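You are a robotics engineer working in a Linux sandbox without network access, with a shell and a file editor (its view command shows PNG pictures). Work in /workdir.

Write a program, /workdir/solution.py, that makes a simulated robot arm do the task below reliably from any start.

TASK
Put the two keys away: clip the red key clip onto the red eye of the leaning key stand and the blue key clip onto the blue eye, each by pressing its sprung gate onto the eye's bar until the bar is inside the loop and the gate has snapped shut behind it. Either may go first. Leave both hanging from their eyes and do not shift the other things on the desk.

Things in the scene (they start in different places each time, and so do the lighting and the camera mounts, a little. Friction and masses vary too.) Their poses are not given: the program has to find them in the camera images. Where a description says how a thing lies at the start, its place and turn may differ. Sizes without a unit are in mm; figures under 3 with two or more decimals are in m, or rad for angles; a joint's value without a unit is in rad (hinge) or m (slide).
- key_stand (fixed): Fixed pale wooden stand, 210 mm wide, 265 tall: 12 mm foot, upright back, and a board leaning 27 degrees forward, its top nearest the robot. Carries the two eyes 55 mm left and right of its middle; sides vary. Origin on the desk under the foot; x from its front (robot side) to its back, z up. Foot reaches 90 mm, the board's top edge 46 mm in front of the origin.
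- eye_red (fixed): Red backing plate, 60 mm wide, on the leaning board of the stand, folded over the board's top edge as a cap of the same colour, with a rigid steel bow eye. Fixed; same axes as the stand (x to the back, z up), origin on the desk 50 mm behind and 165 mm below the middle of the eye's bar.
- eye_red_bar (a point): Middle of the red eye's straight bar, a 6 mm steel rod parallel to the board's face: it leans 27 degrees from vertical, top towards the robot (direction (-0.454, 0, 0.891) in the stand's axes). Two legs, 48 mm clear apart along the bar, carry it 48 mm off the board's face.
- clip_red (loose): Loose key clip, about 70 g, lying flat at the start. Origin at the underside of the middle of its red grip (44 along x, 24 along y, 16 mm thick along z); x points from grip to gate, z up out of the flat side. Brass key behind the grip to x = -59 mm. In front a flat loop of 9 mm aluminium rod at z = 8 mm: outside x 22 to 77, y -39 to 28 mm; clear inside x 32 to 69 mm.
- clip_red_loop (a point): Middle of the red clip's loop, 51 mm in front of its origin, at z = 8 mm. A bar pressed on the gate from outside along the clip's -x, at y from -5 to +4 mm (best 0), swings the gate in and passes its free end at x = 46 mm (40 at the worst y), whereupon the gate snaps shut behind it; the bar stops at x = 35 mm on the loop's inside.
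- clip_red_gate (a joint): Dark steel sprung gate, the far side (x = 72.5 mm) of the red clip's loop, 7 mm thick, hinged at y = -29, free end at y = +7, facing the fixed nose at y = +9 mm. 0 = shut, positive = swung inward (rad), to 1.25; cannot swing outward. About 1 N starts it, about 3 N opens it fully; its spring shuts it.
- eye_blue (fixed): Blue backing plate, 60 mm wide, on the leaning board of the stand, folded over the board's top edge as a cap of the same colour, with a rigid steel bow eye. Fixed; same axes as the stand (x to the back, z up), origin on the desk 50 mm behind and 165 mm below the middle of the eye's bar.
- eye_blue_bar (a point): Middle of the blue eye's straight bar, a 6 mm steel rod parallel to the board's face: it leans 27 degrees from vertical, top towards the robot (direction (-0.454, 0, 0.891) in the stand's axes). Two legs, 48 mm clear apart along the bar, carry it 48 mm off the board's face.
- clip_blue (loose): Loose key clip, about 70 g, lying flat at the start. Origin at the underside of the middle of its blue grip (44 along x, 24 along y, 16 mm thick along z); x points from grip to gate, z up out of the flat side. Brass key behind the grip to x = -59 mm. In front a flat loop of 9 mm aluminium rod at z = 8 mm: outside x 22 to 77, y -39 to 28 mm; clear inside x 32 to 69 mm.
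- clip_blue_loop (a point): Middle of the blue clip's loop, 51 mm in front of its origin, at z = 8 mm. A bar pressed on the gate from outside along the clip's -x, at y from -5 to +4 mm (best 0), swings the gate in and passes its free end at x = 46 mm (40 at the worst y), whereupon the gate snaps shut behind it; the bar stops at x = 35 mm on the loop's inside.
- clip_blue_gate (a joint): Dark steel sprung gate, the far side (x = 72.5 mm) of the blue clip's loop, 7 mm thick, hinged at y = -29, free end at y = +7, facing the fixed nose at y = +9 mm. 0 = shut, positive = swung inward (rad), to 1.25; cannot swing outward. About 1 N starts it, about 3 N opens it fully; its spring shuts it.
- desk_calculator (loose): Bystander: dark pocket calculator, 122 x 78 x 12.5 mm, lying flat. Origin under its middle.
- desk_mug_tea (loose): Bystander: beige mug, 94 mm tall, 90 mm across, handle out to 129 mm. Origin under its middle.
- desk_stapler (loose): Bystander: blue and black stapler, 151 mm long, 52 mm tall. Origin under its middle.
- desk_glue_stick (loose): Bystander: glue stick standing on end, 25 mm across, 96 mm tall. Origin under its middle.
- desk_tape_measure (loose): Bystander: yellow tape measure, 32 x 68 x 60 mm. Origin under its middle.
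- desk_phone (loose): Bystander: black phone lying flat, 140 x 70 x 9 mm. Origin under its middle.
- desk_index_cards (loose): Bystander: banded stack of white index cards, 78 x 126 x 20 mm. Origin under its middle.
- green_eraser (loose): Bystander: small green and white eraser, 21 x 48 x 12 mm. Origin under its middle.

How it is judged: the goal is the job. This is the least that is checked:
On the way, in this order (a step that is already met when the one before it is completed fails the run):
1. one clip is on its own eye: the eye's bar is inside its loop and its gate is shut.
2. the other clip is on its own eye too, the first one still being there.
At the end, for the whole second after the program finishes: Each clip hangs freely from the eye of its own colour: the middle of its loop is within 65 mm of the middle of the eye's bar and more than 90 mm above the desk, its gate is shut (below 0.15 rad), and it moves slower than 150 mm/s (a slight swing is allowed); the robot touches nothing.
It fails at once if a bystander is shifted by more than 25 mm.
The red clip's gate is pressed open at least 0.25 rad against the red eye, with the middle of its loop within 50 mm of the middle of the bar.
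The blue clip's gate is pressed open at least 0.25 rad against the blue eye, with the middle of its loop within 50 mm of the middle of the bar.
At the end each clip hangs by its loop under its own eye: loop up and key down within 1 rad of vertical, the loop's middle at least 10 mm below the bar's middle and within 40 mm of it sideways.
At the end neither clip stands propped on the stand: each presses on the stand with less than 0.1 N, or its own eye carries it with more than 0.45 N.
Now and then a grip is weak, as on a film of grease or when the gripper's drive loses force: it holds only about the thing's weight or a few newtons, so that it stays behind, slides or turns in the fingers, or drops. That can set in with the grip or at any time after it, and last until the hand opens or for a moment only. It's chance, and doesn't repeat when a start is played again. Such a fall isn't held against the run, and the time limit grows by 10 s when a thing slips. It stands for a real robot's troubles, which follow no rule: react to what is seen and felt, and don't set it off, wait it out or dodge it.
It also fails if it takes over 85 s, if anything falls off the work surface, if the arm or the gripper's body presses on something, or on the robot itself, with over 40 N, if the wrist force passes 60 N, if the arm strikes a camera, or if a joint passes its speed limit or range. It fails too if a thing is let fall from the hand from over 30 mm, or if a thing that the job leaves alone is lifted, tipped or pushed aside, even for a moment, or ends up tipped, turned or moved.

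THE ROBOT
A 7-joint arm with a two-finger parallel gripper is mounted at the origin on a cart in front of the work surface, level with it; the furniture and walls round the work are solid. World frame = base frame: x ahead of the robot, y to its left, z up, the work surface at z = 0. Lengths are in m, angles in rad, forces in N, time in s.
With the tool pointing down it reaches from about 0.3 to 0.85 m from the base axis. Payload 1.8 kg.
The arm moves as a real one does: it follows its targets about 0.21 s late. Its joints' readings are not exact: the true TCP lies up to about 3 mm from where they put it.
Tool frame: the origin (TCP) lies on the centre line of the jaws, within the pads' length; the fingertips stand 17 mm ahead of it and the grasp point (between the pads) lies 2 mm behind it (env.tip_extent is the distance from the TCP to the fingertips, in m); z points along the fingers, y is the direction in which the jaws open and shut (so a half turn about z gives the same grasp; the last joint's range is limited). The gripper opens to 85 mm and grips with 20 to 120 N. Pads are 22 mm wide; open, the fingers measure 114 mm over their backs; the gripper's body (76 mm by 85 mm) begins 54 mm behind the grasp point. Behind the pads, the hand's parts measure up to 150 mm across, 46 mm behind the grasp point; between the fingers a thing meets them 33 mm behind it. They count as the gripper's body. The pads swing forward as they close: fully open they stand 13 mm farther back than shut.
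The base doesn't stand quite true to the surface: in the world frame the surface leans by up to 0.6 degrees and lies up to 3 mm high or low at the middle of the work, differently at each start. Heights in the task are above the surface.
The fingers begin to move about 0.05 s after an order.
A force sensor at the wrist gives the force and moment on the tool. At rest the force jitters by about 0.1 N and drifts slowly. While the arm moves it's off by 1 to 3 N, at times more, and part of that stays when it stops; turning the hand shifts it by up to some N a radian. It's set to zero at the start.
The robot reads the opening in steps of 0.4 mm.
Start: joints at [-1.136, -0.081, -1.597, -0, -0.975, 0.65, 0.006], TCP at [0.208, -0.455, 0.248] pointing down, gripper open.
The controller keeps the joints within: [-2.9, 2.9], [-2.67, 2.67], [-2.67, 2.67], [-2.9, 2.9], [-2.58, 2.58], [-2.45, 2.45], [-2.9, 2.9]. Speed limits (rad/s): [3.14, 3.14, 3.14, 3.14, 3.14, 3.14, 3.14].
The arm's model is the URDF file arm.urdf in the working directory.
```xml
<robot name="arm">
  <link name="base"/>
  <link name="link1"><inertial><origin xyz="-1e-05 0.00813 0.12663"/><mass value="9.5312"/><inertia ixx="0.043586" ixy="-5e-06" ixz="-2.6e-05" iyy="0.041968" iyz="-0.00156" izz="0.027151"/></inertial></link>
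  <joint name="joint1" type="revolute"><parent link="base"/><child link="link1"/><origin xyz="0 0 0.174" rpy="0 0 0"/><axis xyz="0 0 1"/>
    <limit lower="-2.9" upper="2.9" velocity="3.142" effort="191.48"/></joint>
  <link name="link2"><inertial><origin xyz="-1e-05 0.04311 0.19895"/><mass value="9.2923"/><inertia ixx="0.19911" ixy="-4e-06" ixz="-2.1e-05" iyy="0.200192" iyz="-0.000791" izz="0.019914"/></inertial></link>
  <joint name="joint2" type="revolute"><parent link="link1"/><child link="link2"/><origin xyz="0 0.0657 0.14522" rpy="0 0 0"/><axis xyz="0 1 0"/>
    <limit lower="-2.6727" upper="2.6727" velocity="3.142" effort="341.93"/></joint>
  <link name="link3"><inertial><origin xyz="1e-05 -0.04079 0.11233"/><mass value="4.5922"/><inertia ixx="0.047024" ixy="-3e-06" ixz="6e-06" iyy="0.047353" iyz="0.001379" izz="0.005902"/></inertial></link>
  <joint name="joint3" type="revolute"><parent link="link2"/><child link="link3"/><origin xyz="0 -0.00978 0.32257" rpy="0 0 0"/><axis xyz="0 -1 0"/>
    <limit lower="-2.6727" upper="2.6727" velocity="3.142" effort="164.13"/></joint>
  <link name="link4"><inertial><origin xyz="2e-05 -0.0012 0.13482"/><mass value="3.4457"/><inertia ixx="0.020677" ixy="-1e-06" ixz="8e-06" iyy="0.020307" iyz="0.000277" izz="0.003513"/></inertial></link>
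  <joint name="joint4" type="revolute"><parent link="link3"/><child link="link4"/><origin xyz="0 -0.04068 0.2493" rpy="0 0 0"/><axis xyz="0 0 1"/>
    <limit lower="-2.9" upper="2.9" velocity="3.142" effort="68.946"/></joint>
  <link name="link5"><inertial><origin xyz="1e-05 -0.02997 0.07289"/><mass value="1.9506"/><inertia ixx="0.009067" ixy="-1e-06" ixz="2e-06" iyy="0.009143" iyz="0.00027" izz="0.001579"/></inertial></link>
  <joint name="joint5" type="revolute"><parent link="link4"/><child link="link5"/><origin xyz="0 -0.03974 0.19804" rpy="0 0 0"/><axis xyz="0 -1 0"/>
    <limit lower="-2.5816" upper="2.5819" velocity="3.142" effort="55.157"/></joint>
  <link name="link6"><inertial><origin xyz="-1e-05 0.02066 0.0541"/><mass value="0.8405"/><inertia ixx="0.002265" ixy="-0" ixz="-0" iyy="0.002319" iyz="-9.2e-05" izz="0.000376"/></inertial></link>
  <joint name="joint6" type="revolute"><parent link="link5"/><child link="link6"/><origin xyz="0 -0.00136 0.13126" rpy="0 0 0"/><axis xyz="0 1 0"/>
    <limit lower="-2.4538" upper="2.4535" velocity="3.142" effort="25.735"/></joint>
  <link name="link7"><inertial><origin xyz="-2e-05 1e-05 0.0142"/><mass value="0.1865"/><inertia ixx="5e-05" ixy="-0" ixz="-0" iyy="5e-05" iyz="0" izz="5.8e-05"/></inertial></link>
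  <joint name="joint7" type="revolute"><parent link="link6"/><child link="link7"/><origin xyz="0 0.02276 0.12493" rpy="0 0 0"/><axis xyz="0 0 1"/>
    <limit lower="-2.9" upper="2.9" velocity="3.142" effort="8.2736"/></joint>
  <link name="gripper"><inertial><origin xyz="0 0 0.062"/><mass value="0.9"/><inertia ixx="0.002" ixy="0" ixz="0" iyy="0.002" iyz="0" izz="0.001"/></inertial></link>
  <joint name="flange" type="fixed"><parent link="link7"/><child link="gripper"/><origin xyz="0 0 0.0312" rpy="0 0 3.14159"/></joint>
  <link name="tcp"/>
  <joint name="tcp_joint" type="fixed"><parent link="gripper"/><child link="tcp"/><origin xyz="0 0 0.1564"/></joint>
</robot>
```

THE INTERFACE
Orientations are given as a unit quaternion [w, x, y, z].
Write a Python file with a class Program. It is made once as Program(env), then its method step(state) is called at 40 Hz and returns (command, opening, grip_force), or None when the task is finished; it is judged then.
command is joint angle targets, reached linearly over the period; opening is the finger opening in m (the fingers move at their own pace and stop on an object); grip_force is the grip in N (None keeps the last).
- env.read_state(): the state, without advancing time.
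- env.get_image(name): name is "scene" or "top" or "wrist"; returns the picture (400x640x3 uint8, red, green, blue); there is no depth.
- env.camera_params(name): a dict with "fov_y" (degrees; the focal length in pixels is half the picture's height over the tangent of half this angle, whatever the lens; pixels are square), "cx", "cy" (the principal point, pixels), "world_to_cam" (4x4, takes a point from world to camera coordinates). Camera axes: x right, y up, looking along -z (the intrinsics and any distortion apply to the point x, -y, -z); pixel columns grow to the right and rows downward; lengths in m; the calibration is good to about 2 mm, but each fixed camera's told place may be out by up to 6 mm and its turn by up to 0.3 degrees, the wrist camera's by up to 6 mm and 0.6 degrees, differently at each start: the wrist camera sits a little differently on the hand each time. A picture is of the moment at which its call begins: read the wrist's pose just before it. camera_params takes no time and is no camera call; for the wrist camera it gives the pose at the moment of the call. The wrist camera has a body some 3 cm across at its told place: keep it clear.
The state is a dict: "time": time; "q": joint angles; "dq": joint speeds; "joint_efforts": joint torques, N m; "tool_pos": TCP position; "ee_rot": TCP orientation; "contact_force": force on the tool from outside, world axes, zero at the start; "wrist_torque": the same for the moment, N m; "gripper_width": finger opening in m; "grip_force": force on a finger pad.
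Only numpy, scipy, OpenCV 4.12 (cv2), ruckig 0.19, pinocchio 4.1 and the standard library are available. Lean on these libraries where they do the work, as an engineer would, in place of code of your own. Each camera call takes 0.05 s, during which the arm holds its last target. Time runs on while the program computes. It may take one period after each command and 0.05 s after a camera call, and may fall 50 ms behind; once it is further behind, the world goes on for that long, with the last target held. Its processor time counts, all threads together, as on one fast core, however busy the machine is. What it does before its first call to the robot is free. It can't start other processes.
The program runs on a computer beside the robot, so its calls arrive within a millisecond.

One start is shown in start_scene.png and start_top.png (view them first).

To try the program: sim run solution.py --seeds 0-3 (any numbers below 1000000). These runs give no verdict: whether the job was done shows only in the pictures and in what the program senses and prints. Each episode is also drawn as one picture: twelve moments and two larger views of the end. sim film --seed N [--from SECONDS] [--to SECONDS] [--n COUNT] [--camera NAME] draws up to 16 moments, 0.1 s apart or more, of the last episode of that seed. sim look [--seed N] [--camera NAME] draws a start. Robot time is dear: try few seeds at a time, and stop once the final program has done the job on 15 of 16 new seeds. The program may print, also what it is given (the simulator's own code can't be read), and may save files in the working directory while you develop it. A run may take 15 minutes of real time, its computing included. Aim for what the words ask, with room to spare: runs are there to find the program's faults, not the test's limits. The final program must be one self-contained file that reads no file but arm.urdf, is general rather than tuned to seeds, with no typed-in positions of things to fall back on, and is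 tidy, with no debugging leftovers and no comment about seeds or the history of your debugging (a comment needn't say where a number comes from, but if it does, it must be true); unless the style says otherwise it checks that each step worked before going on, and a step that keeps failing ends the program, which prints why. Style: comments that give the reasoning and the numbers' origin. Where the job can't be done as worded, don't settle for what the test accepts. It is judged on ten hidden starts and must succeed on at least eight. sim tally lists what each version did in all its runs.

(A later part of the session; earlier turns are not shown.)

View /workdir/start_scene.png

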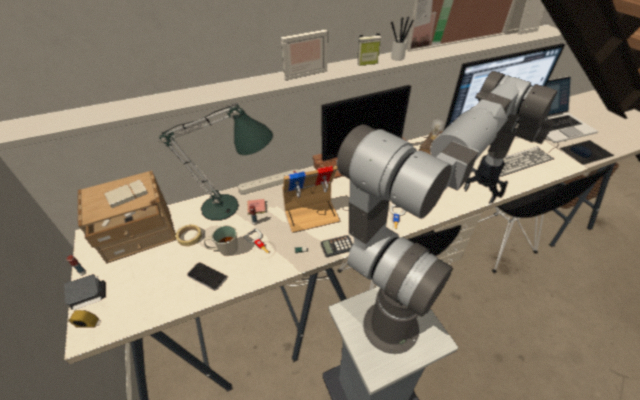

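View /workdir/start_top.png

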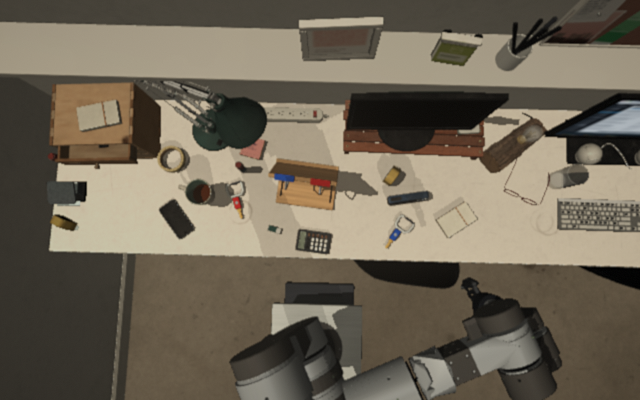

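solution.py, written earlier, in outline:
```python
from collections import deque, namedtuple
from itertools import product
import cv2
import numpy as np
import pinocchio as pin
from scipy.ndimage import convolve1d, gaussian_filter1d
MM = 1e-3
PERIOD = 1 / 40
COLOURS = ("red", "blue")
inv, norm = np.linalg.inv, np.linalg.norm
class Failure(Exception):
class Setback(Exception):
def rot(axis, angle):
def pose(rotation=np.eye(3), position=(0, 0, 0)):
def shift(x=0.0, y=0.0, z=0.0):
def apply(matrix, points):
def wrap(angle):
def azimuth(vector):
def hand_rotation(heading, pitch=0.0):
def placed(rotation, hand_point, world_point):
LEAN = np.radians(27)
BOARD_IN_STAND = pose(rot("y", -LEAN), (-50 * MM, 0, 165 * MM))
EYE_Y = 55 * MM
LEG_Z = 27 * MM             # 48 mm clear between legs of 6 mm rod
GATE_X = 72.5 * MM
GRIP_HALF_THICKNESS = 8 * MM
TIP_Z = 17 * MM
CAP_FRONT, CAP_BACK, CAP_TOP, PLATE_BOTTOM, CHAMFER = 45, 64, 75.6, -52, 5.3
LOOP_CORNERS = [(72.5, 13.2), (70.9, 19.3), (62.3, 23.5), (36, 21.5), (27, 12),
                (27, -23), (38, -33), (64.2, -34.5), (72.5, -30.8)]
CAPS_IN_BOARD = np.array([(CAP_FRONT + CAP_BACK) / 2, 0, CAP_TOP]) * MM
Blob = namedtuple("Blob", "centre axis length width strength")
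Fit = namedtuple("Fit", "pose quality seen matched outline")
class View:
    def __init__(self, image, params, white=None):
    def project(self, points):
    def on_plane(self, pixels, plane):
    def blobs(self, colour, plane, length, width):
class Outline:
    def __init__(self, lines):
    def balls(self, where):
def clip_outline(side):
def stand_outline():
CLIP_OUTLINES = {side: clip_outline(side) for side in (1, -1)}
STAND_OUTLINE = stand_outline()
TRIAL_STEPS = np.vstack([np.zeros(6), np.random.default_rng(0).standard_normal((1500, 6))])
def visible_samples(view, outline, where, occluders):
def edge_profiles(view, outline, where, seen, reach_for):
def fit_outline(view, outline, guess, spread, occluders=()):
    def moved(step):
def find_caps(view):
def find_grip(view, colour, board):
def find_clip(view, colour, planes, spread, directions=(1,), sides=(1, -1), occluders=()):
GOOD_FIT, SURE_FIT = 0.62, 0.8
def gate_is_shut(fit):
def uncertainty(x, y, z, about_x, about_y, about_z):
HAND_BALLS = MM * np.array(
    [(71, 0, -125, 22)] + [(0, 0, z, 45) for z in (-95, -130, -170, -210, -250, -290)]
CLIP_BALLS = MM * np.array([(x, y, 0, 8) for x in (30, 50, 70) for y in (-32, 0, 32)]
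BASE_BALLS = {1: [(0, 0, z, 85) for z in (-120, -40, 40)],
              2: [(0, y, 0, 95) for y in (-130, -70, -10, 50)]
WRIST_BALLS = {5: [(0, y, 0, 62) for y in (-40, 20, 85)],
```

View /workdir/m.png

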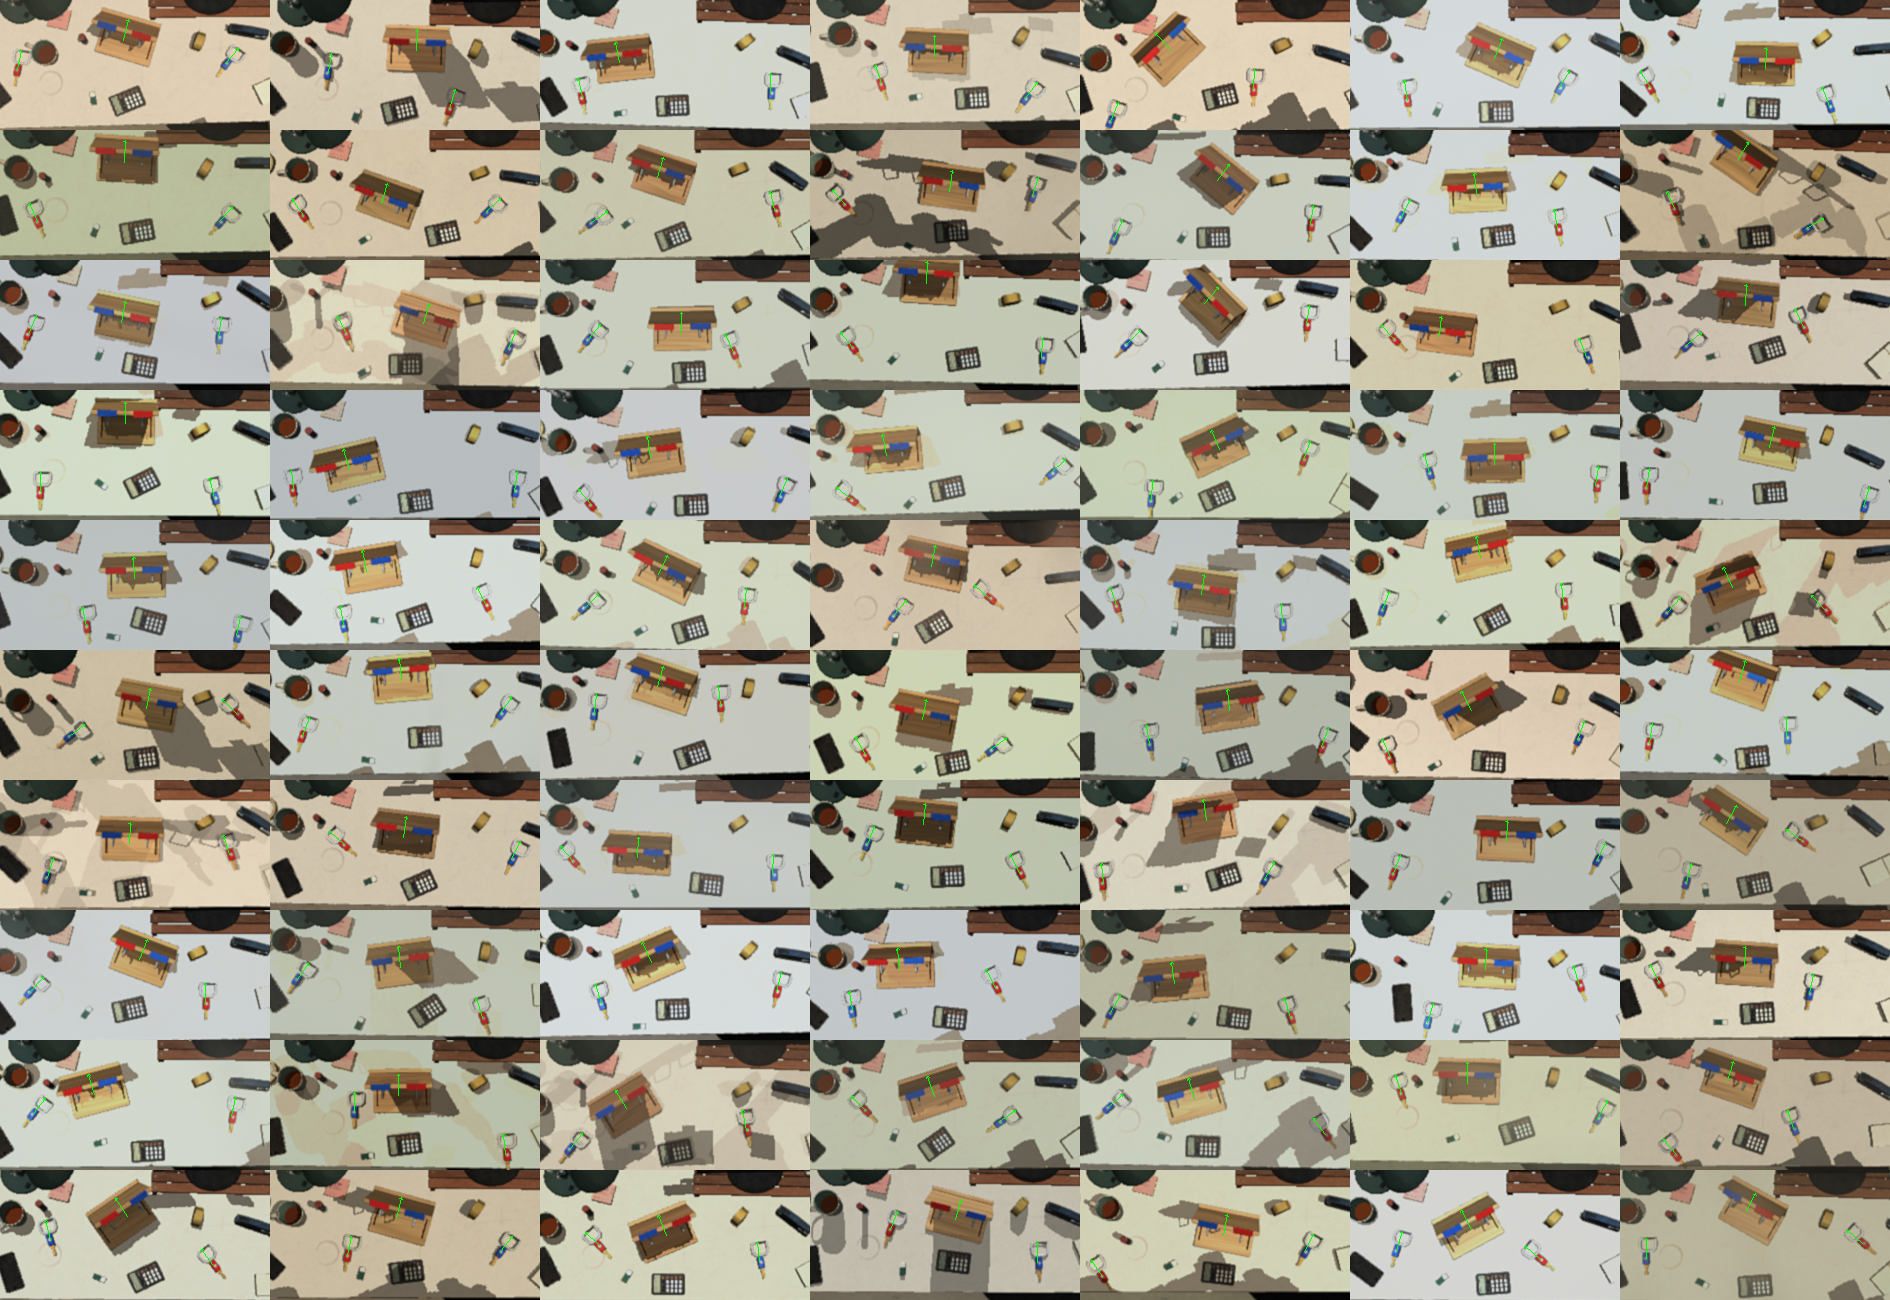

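```bash
cd /workdir; cat > dev/mock.py <<'E'
import sys; sys.path.insert(0,'.')
from solution import *; import solution, pickle,time
from multiprocessing import Pool
np.set_printoptions(precision=2,suppress=True,linewidth=170)
class Env:
    def __init__(s): s.q=np.array([-1.136,-.081,-1.597,0,-.975,.65,.006]); s.dq=s.q*0; s.t=0; s.w=.085; s.F=np.zeros(3); s.buf=[s.q]*3
    def read_state(s): return dict(time=s.t,q=s.q,dq=s.dq,contact_force=s.F,gripper_width=s.w)
class P(Program):
    def look(s,c='wrist'): return None,s.arm.hand(s.env.q)
    def survey(s):
        s.stand=Stand(*s.lay[1]); s.place=dict(s.lay[2])
        yield from s.travel([[pose(hand_rotation(s.stand.yaw,LEAN),apply(s.stand.frame,(-.122,0,.255)))]])
    def see_held_clip(s,*a): return True
    def see_stand(s,*a,**k): return True
    def is_hooked(s,*a): return True
    def is_hanging(s,c): return True; yield
    def await_stillness(s,c): return; yield
    def pick(s,c):
        s.c=c; yield from super().pick(c); s.info.append('g%.0f'%np.degrees(s.droop))
    def plan_swing(s,c):
        t=time.time(); p,b=super().plan_swing(c); H=b[0]; s.info.append('p%.0f tw%.2f q7 %.1f (%.2fs)'%(np.degrees(np.arccos(-H[2,2])),wrap(azimuth(H[:3,0])-s.stand.yaw),p.joints[-1,6],time.time()-t)); return p,b
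def run(lay):
    e=Env(); p=P(e); p.lay=lay; p.info=[]; solution.find_clip=lambda v,c,*a,**k: Fit(p.place[c],1,0,0,CLIP_OUTLINES[1])
    vmax=0; xmin=1; sc=1; st=1;cpu=0
    while True:
        t=time.time(); r=p.step(e.read_state()); t=time.time()-t; cpu+=max(0,t-.025)
        if r is None: break
        e.buf.append(r[0]); q=e.q+(e.buf.pop(0)-e.q)*.19; e.dq=(q-e.q)/PERIOD; e.q=q; e.t+=PERIOD
        e.w+=np.clip(max(r[1],.023)-e.w,-.004,.004); H=p.arm.hand(q); e.F=np.array([0,0,max(0,.0134-H[2,3])*6000])
        vmax=max(vmax,abs(e.dq).max()); sc=min(sc,p.arm.self_clearance(q)); st=min(st,p.stand.clearance([H],HAND_BALLS))
        if p.grasp is not None: xmin=min(xmin,H[0,3])
    return '%d T%.1f cpu%.1f v%.1f self%.3f stand%.3f xmin%.2f %s %s'%(lay[0],e.t,cpu,vmax,sc,st,xmin,p.info,'' if len(p.stand.hung)==2 else 'FAIL')
if __name__=='__main__':
    for r in Pool(4).map(run,pickle.load(open('d/lay.pkl','rb'))): print(r)
E
OMP_NUM_THREADS=1 python3 dev/mock.py | grep -v '^Both'
```

```text
10 T31.4 cpu0.1 v1.4 self0.136 stand0.023 xmin0.43 ['g0', 'p65 tw-0.34 q7 2.4 (0.04s)', 'g0', 'p65 tw-0.17 q7 2.4 (0.03s)'] 
11 T30.8 cpu0.0 v1.4 self0.127 stand0.018 xmin0.35 ['g0', 'p65 tw-0.52 q7 2.5 (0.03s)', 'g0', 'p65 tw0.49 q7 -2.4 (0.04s)'] 
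12 T31.8 cpu0.0 v1.4 self0.118 stand0.019 xmin0.39 ['g0', 'p65 tw-0.47 q7 2.5 (0.04s)', 'g0', 'p65 tw-0.27 q7 2.4 (0.02s)'] 
13 T31.3 cpu0.0 v1.4 self0.107 stand0.012 xmin0.39 ['g0', 'p65 tw-0.58 q7 2.5 (0.02s)', 'g0', 'p65 tw-0.38 q7 2.5 (0.04s)'] 
14 T30.9 cpu0.0 v1.4 self0.126 stand0.030 xmin0.32 ['g0', 'p65 tw0.20 q7 -2.4 (0.02s)', 'g0', 'p65 tw0.03 q7 -2.3 (0.02s)'] 
15 T29.9 cpu0.0 v1.4 self0.107 stand0.023 xmin0.36 ['g0', 'p65 tw-0.35 q7 2.5 (0.02s)', 'g0', 'p65 tw-0.16 q7 2.5 (0.02s)'] 
16 T32.1 cpu0.0 v1.4 self0.077 stand0.018 xmin0.36 ['g0', 'p65 tw-0.53 q7 2.5 (0.03s)', 'g0', 'p65 tw0.45 q7 -2.4 (0.02s)'] 
17 T31.7 cpu0.0 v1.4 self0.152 stand0.014 xmin0.41 ['g0', 'p65 tw-0.56 q7 2.4 (0.02s)', 'g0', 'p65 tw-0.39 q7 2.4 (0.02s)'] 
18 T30.6 cpu0.0 v1.4 self0.080 stand0.029 xmin0.32 ['g0', 'p65 tw-0.21 q7 2.6 (0.02s)', 'g0', 'p65 tw-0.01 q7 2.5 (0.02s)'] 
19 T31.2 cpu0.0 v1.4 self0.125 stand0.026 xmin0.40 ['g0', 'p65 tw-0.28 q7 2.5 (0.03s)', 'g0', 'p65 tw-0.10 q7 2.4 (0.02s)'] 
20 T32.3 cpu0.1 v1.4 self0.090 stand0.011 xmin0.39 ['g0', 'p65 tw-0.59 q7 2.5 (0.05s)', 'g0', 'p65 tw-0.39 q7 2.5 (0.03s)'] 
21 T30.3 cpu0.1 v1.4 self0.113 stand0.032 xmin0.33 ['g0', 'p65 tw-0.02 q7 2.5 (0.04s)', 'g0', 'p65 tw0.00 q7 2.4 (0.04s)'] 
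22 T31.9 cpu0.0 v1.4 self0.081 stand0.018 xmin0.38 ['g0', 'p65 tw0.51 q7 -2.4 (0.02s)', 'g0', 'p65 tw-0.48 q7 2.5 (0.02s)'] 
23 T28.9 cpu0.0 v1.4 self0.146 stand0.032 xmin0.39 ['g0', 'p65 tw0.00 q7 2.4 (0.04s)', 'g0', 'p65 tw0.00 q7 2.3 (0.04s)'] 
24 T31.6 cpu0.0 v1.4 self0.093 stand0.021 xmin0.37 ['g0', 'p65 tw-0.42 q7 2.5 (0.02s)', 'g0', 'p65 tw-0.22 q7 2.5 (0.02s)'] 
25 T31.4 cpu0.1 v1.4 self0.086 stand0.018 xmin0.35 ['g0', 'p65 tw-0.51 q7 2.5 (0.04s)', 'g0', 'p65 tw-0.30 q7 2.5 (0.03s)'] 
26 T32.2 cpu0.0 v1.4 self0.061 stand0.017 xmin0.35 ['g0', 'p65 tw-0.54 q7 2.5 (0.02s)', 'g0', 'p65 tw0.44 q7 -2.5 (0.02s)'] 
27 T32.0 cpu0.0 v1.4 self0.167 stand0.018 xmin0.39 ['g0', 'p65 tw-0.52 q7 2.4 (0.02s)', 'g0', 'p65 tw-0.35 q7 2.4 (0.02s)'] 
28 T29.2 cpu0.0 v1.4 self0.152 stand0.025 xmin0.36 ['g0', 'p65 tw0.00 q7 2.4 (0.02s)', 'g0', 'p65 tw0.00 q7 2.3 (0.02s)'] 
29 T32.2 cpu0.0 v1.4 self0.080 stand0.023 xmin0.33 ['g0', 'p65 tw-0.28 q7 2.6 (0.03s)', 'g0', 'p65 tw-0.08 q7 2.5 (0.02s)'] 
30 T31.5 cpu0.0 v1.4 self0.131 stand0.017 xmin0.42 ['g0', 'p65 tw-0.53 q7 2.4 (0.02s)', 'g0', 'p65 tw-0.34 q7 2.4 (0.02s)'] 
31 T32.2 cpu0.0 v1.4 self0.148 stand0.016 xmin0.35 ['g0', 'p65 tw0.60 q7 -2.3 (0.02s)', 'g0', 'p65 tw-0.43 q7 2.4 (0.02s)'] 
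32 T32.9 cpu0.0 v1.4 self0.067 stand0.013 xmin0.33 ['g0', 'p65 tw-0.57 q7 2.5 (0.03s)', 'g0', 'p65 tw-0.35 q7 2.5 (0.02s)'] 
33 T32.1 cpu0.0 v1.4 self0.078 stand0.018 xmin0.34 ['g0', 'p65 tw0.52 q7 -2.4 (0.02s)', 'g0', 'p65 tw-0.47 q7 2.5 (0.03s)'] 
34 T32.0 cpu0.0 v1.4 self0.116 stand0.020 xmin0.36 ['g0', 'p65 tw-0.43 q7 2.5 (0.02s)', 'g0', 'p65 tw-0.23 q7 2.5 (0.02s)'] 
35 T30.3 cpu0.0 v1.4 self0.090 stand0.028 xmin0.35 ['g0', 'p65 tw0.26 q7 -2.4 (0.03s)', 'g0', 'p65 tw0.08 q7 -2.4 (0.02s)'] 
36 T31.6 cpu0.0 v1.4 self0.055 stand0.017 xmin0.35 ['g0', 'p65 tw-0.56 q7 2.5 (0.02s)', 'g0', 'p65 tw0.42 q7 -2.5 (0.02s)'] 
37 T32.6 cpu0.0 v1.4 self0.103 stand0.013 xmin0.32 ['g0', 'p65 tw-0.58 q7 2.5 (0.02s)', 'g0', 'p65 tw-0.37 q7 2.5 (0.02s)'] 
38 T31.0 cpu0.0 v1.4 self0.111 stand0.018 xmin0.32 ['g0', 'p65 tw-0.50 q7 2.5 (0.03s)', 'g0', 'p65 tw0.49 q7 -2.4 (0.03s)'] 
39 T31.7 cpu0.0 v1.4 self0.127 stand0.016 xmin0.37 ['g0', 'p65 tw0.57 q7 -2.4 (0.02s)', 'g0', 'p65 tw-0.44 q7 2.4 (0.02s)'] 
40 T29.9 cpu0.0 v1.4 self0.112 stand0.030 xmin0.37 ['g0', 'p65 tw-0.14 q7 2.5 (0.02s)', 'g0', 'p65 tw0.00 q7 2.4 (0.02s)'] 
41 T30.9 cpu0.0 v1.4 self0.128 stand0.021 xmin0.40 ['g0', 'p65 tw-0.40 q7 2.5 (0.02s)', 'g0', 'p65 tw-0.22 q7 2.4 (0.02s)'] 
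42 T31.7 cpu0.0 v1.4 self0.055 stand0.019 xmin0.34 ['g0', 'p65 tw-0.47 q7 2.6 (0.02s)', 'g0', 'p65 tw-0.25 q7 2.5 (0.02s)'] 
43 T31.2 cpu0.0 v1.4 self0.140 stand0.019 xmin0.43 ['g0', 'p65 tw0.50 q7 -2.3 (0.02s)', 'g0', 'p65 tw0.32 q7 -2.3 (0.02s)'] 
44 T31.7 cpu0.0 v1.4 self0.071 stand0.019 xmin0.35 ['g0', 'p65 tw0.47 q7 -2.5 (0.02s)', 'g0', 'p65 tw0.27 q7 -2.4 (0.03s)'] 
45 T32.9 cpu0.0 v1.4 self0.098 stand0.012 xmin0.38 ['g0', 'p65 tw-0.58 q7 2.5 (0.02s)', 'g0', 'p65 tw-0.38 q7 2.5 (0.02s)'] 
46 T32.5 cpu0.0 v1.4 self0.157 stand0.017 xmin0.44 ['g0', 'p65 tw-0.57 q7 2.4 (0.02s)', 'g0', 'p65 tw0.45 q7 -2.3 (0.02s)'] 
47 T29.8 cpu0.0 v1.4 self0.140 stand0.026 xmin0.46 ['g0', 'p65 tw-0.27 q7 2.4 (0.02s)', 'g0', 'p65 tw-0.10 q7 2.4 (0.02s)'] 
48 T29.8 cpu0.0 v1.4 self0.077 stand0.022 xmin0.35 ['g0', 'p65 tw-0.37 q7 2.5 (0.02s)', 'g0', 'p65 tw-0.16 q7 2.5 (0.02s)'] 
49 T30.6 cpu0.0 v1.4 self0.086 stand0.019 xmin0.39 ['g0', 'p65 tw0.48 q7 -2.4 (0.02s)', 'g0', 'p65 tw0.27 q7 -2.4 (0.03s)'] 
50 T30.8 cpu0.0 v1.4 self0.091 stand0.026 xmin0.35 ['g0', 'p65 tw0.30 q7 -2.4 (0.02s)', 'g0', 'p65 tw0.11 q7 -2.4 (0.02s)'] 
51 T29.7 cpu0.0 v1.4 self0.147 stand0.027 xmin0.42 ['g0', 'p65 tw-0.26 q7 2.4 (0.02s)', 'g0', 'p65 tw-0.10 q7 2.4 (0.02s)'] 
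52 T32.0 cpu0.0 v1.4 self0.079 stand0.017 xmin0.40 ['g0', 'p65 tw0.56 q7 -2.4 (0.02s)', 'g0', 'p65 tw-0.43 q7 2.5 (0.02s)'] 
53 T31.9 cpu0.0 v1.4 self0.103 stand0.014 xmin0.40 ['g0', 'p65 tw-0.56 q7 2.5 (0.02s)', 'g0', 'p65 tw-0.36 q7 2.5 (0.04s)'] 
54 T31.9 cpu0.0 v1.4 self0.063 stand0.021 xmin0.34 ['g0', 'p65 tw-0.40 q7 2.6 (0.02s)', 'g0', 'p65 tw-0.19 q7 2.5 (0.03s)'] 
55 T31.5 cpu0.0 v1.4 self0.133 stand0.019 xmin0.41 ['g0', 'p65 tw-0.47 q7 2.4 (0.03s)', 'g0', 'p65 tw-0.28 q7 2.4 (0.02s)'] 
56 T31.7 cpu0.0 v1.4 self0.137 stand0.016 xmin0.38 ['g0', 'p65 tw0.59 q7 -2.3 (0.02s)', 'g0', 'p65 tw0.41 q7 -2.3 (0.02s)'] 
57 T32.1 cpu0.0 v1.4 self0.095 stand0.017 xmin0.39 ['g0', 'p65 tw-0.57 q7 2.5 (0.02s)', 'g0', 'p65 tw0.43 q7 -2.4 (0.02s)'] 
58 T30.1 cpu0.0 v1.4 self0.150 stand0.032 xmin0.37 ['g0', 'p65 tw0.00 q7 2.4 (0.02s)', 'g0', 'p65 tw0.00 q7 2.3 (0.02s)'] 
59 T31.1 cpu0.0 v1.4 self0.123 stand0.023 xmin0.39 ['g0', 'p65 tw-0.36 q7 2.5 (0.03s)', 'g0', 'p65 tw-0.18 q7 2.4 (0.02s)'] 
60 T32.2 cpu0.0 v1.4 self0.104 stand0.016 xmin0.35 ['g0', 'p65 tw-0.59 q7 2.5 (0.03s)', 'g0', 'p65 tw0.41 q7 -2.4 (0.02s)'] 
61 T31.3 cpu0.0 v1.4 self0.115 stand0.021 xmin0.39 ['g0', 'p65 tw0.44 q7 -2.4 (0.02s)', 'g0', 'p65 tw0.25 q7 -2.4 (0.02s)'] 
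62 T31.3 cpu0.0 v1.4 self0.120 stand0.019 xmin0.39 ['g0', 'p65 tw-0.46 q7 2.5 (0.02s)', 'g0', 'p65 tw-0.27 q7 2.4 (0.02s)'] 
63 T32.0 cpu0.0 v1.4 self0.071 stand0.015 xmin0.35 ['g0', 'p65 tw-0.54 q7 2.5 (0.02s)', 'g0', 'p65 tw-0.33 q7 2.5 (0.02s)'] 
64 T31.9 cpu0.0 v1.4 self0.089 stand0.017 xmin0.35 ['g0', 'p65 tw0.56 q7 -2.4 (0.02s)', 'g0', 'p65 tw-0.43 q7 2.5 (0.03s)'] 
65 T31.2 cpu0.0 v1.4 self0.102 stand0.013 xmin0.41 ['g0', 'p65 tw-0.57 q7 2.5 (0.03s)', 'g0', 'p65 tw-0.37 q7 2.5 (0.02s)'] 
66 T33.3 cpu0.0 v1.4 self0.129 stand0.018 xmin0.38 ['g0', 'p65 tw-0.51 q7 2.5 (0.02s)', 'g0', 'p65 tw0.49 q7 -2.4 (0.04s)'] 
67 T31.5 cpu0.0 v1.4 self0.106 stand0.017 xmin0.33 ['g0', 'p65 tw0.54 q7 -2.4 (0.03s)', 'g0', 'p65 tw-0.46 q7 2.5 (0.02s)'] 
68 T32.3 cpu0.0 v1.4 self0.083 stand0.019 xmin0.34 ['g0', 'p65 tw0.48 q7 -2.4 (0.02s)', 'g0', 'p65 tw0.27 q7 -2.4 (0.02s)'] 
69 T30.8 cpu0.0 v1.4 self0.097 stand0.020 xmin0.38 ['g0', 'p65 tw0.47 q7 -2.4 (0.02s)', 'g0', 'p65 tw0.27 q7 -2.4 (0.02s)'] 
70 T33.3 cpu0.0 v1.4 self0.092 stand0.016 xmin0.39 ['g0', 'p65 tw0.57 q7 -2.4 (0.04s)', 'g0', 'p65 tw0.37 q7 -2.4 (0.02s)'] 
71 T32.3 cpu0.0 v1.4 self0.134 stand0.014 xmin0.45 ['g0', 'p65 tw-0.56 q7 2.4 (0.03s)', 'g0', 'p65 tw-0.38 q7 2.4 (0.02s)'] 
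72 T30.3 cpu0.0 v1.4 self0.134 stand0.029 xmin0.34 ['g0', 'p65 tw-0.21 q7 2.4 (0.02s)', 'g0', 'p65 tw-0.04 q7 2.4 (0.05s)'] 
73 T30.0 cpu0.1 v1.4 self0.121 stand0.029 xmin0.36 ['g0', 'p65 tw0.16 q7 -2.4 (0.04s)', 'g0', 'p65 tw0.00 q7 -2.3 (0.05s)'] 
74 T30.0 cpu0.0 v1.4 self0.125 stand0.022 xmin0.40 ['g0', 'p65 tw-0.38 q7 2.5 (0.04s)', 'g0', 'p65 tw-0.19 q7 2.4 (0.02s)'] 
75 T30.9 cpu0.0 v1.4 self0.075 stand0.023 xmin0.33 ['g0', 'p65 tw0.38 q7 -2.5 (0.02s)', 'g0', 'p65 tw0.18 q7 -2.4 (0.03s)'] 
76 T30.7 cpu0.0 v1.4 self0.124 stand0.018 xmin0.40 ['g0', 'p65 tw-0.50 q7 2.5 (0.02s)', 'g0', 'p65 tw-0.31 q7 2.4 (0.03s)'] 
77 T32.4 cpu0.0 v1.4 self0.077 stand0.014 xmin0.36 ['g0', 'p65 tw-0.56 q7 2.5 (0.03s)', 'g0', 'p65 tw-0.35 q7 2.5 (0.05s)'] 
78 T30.3 cpu0.1 v1.4 self0.092 stand0.026 xmin0.37 ['g0', 'p65 tw0.31 q7 -2.4 (0.05s)', 'g0', 'p65 tw0.12 q7 -2.4 (0.02s)'] 
79 T31.4 cpu0.0 v1.4 self0.129 stand0.032 xmin0.42 ['g0', 'p65 tw-0.14 q7 2.5 (0.02s)', 'g0', 'p65 tw0.00 q7 2.4 (0.02s)']
```

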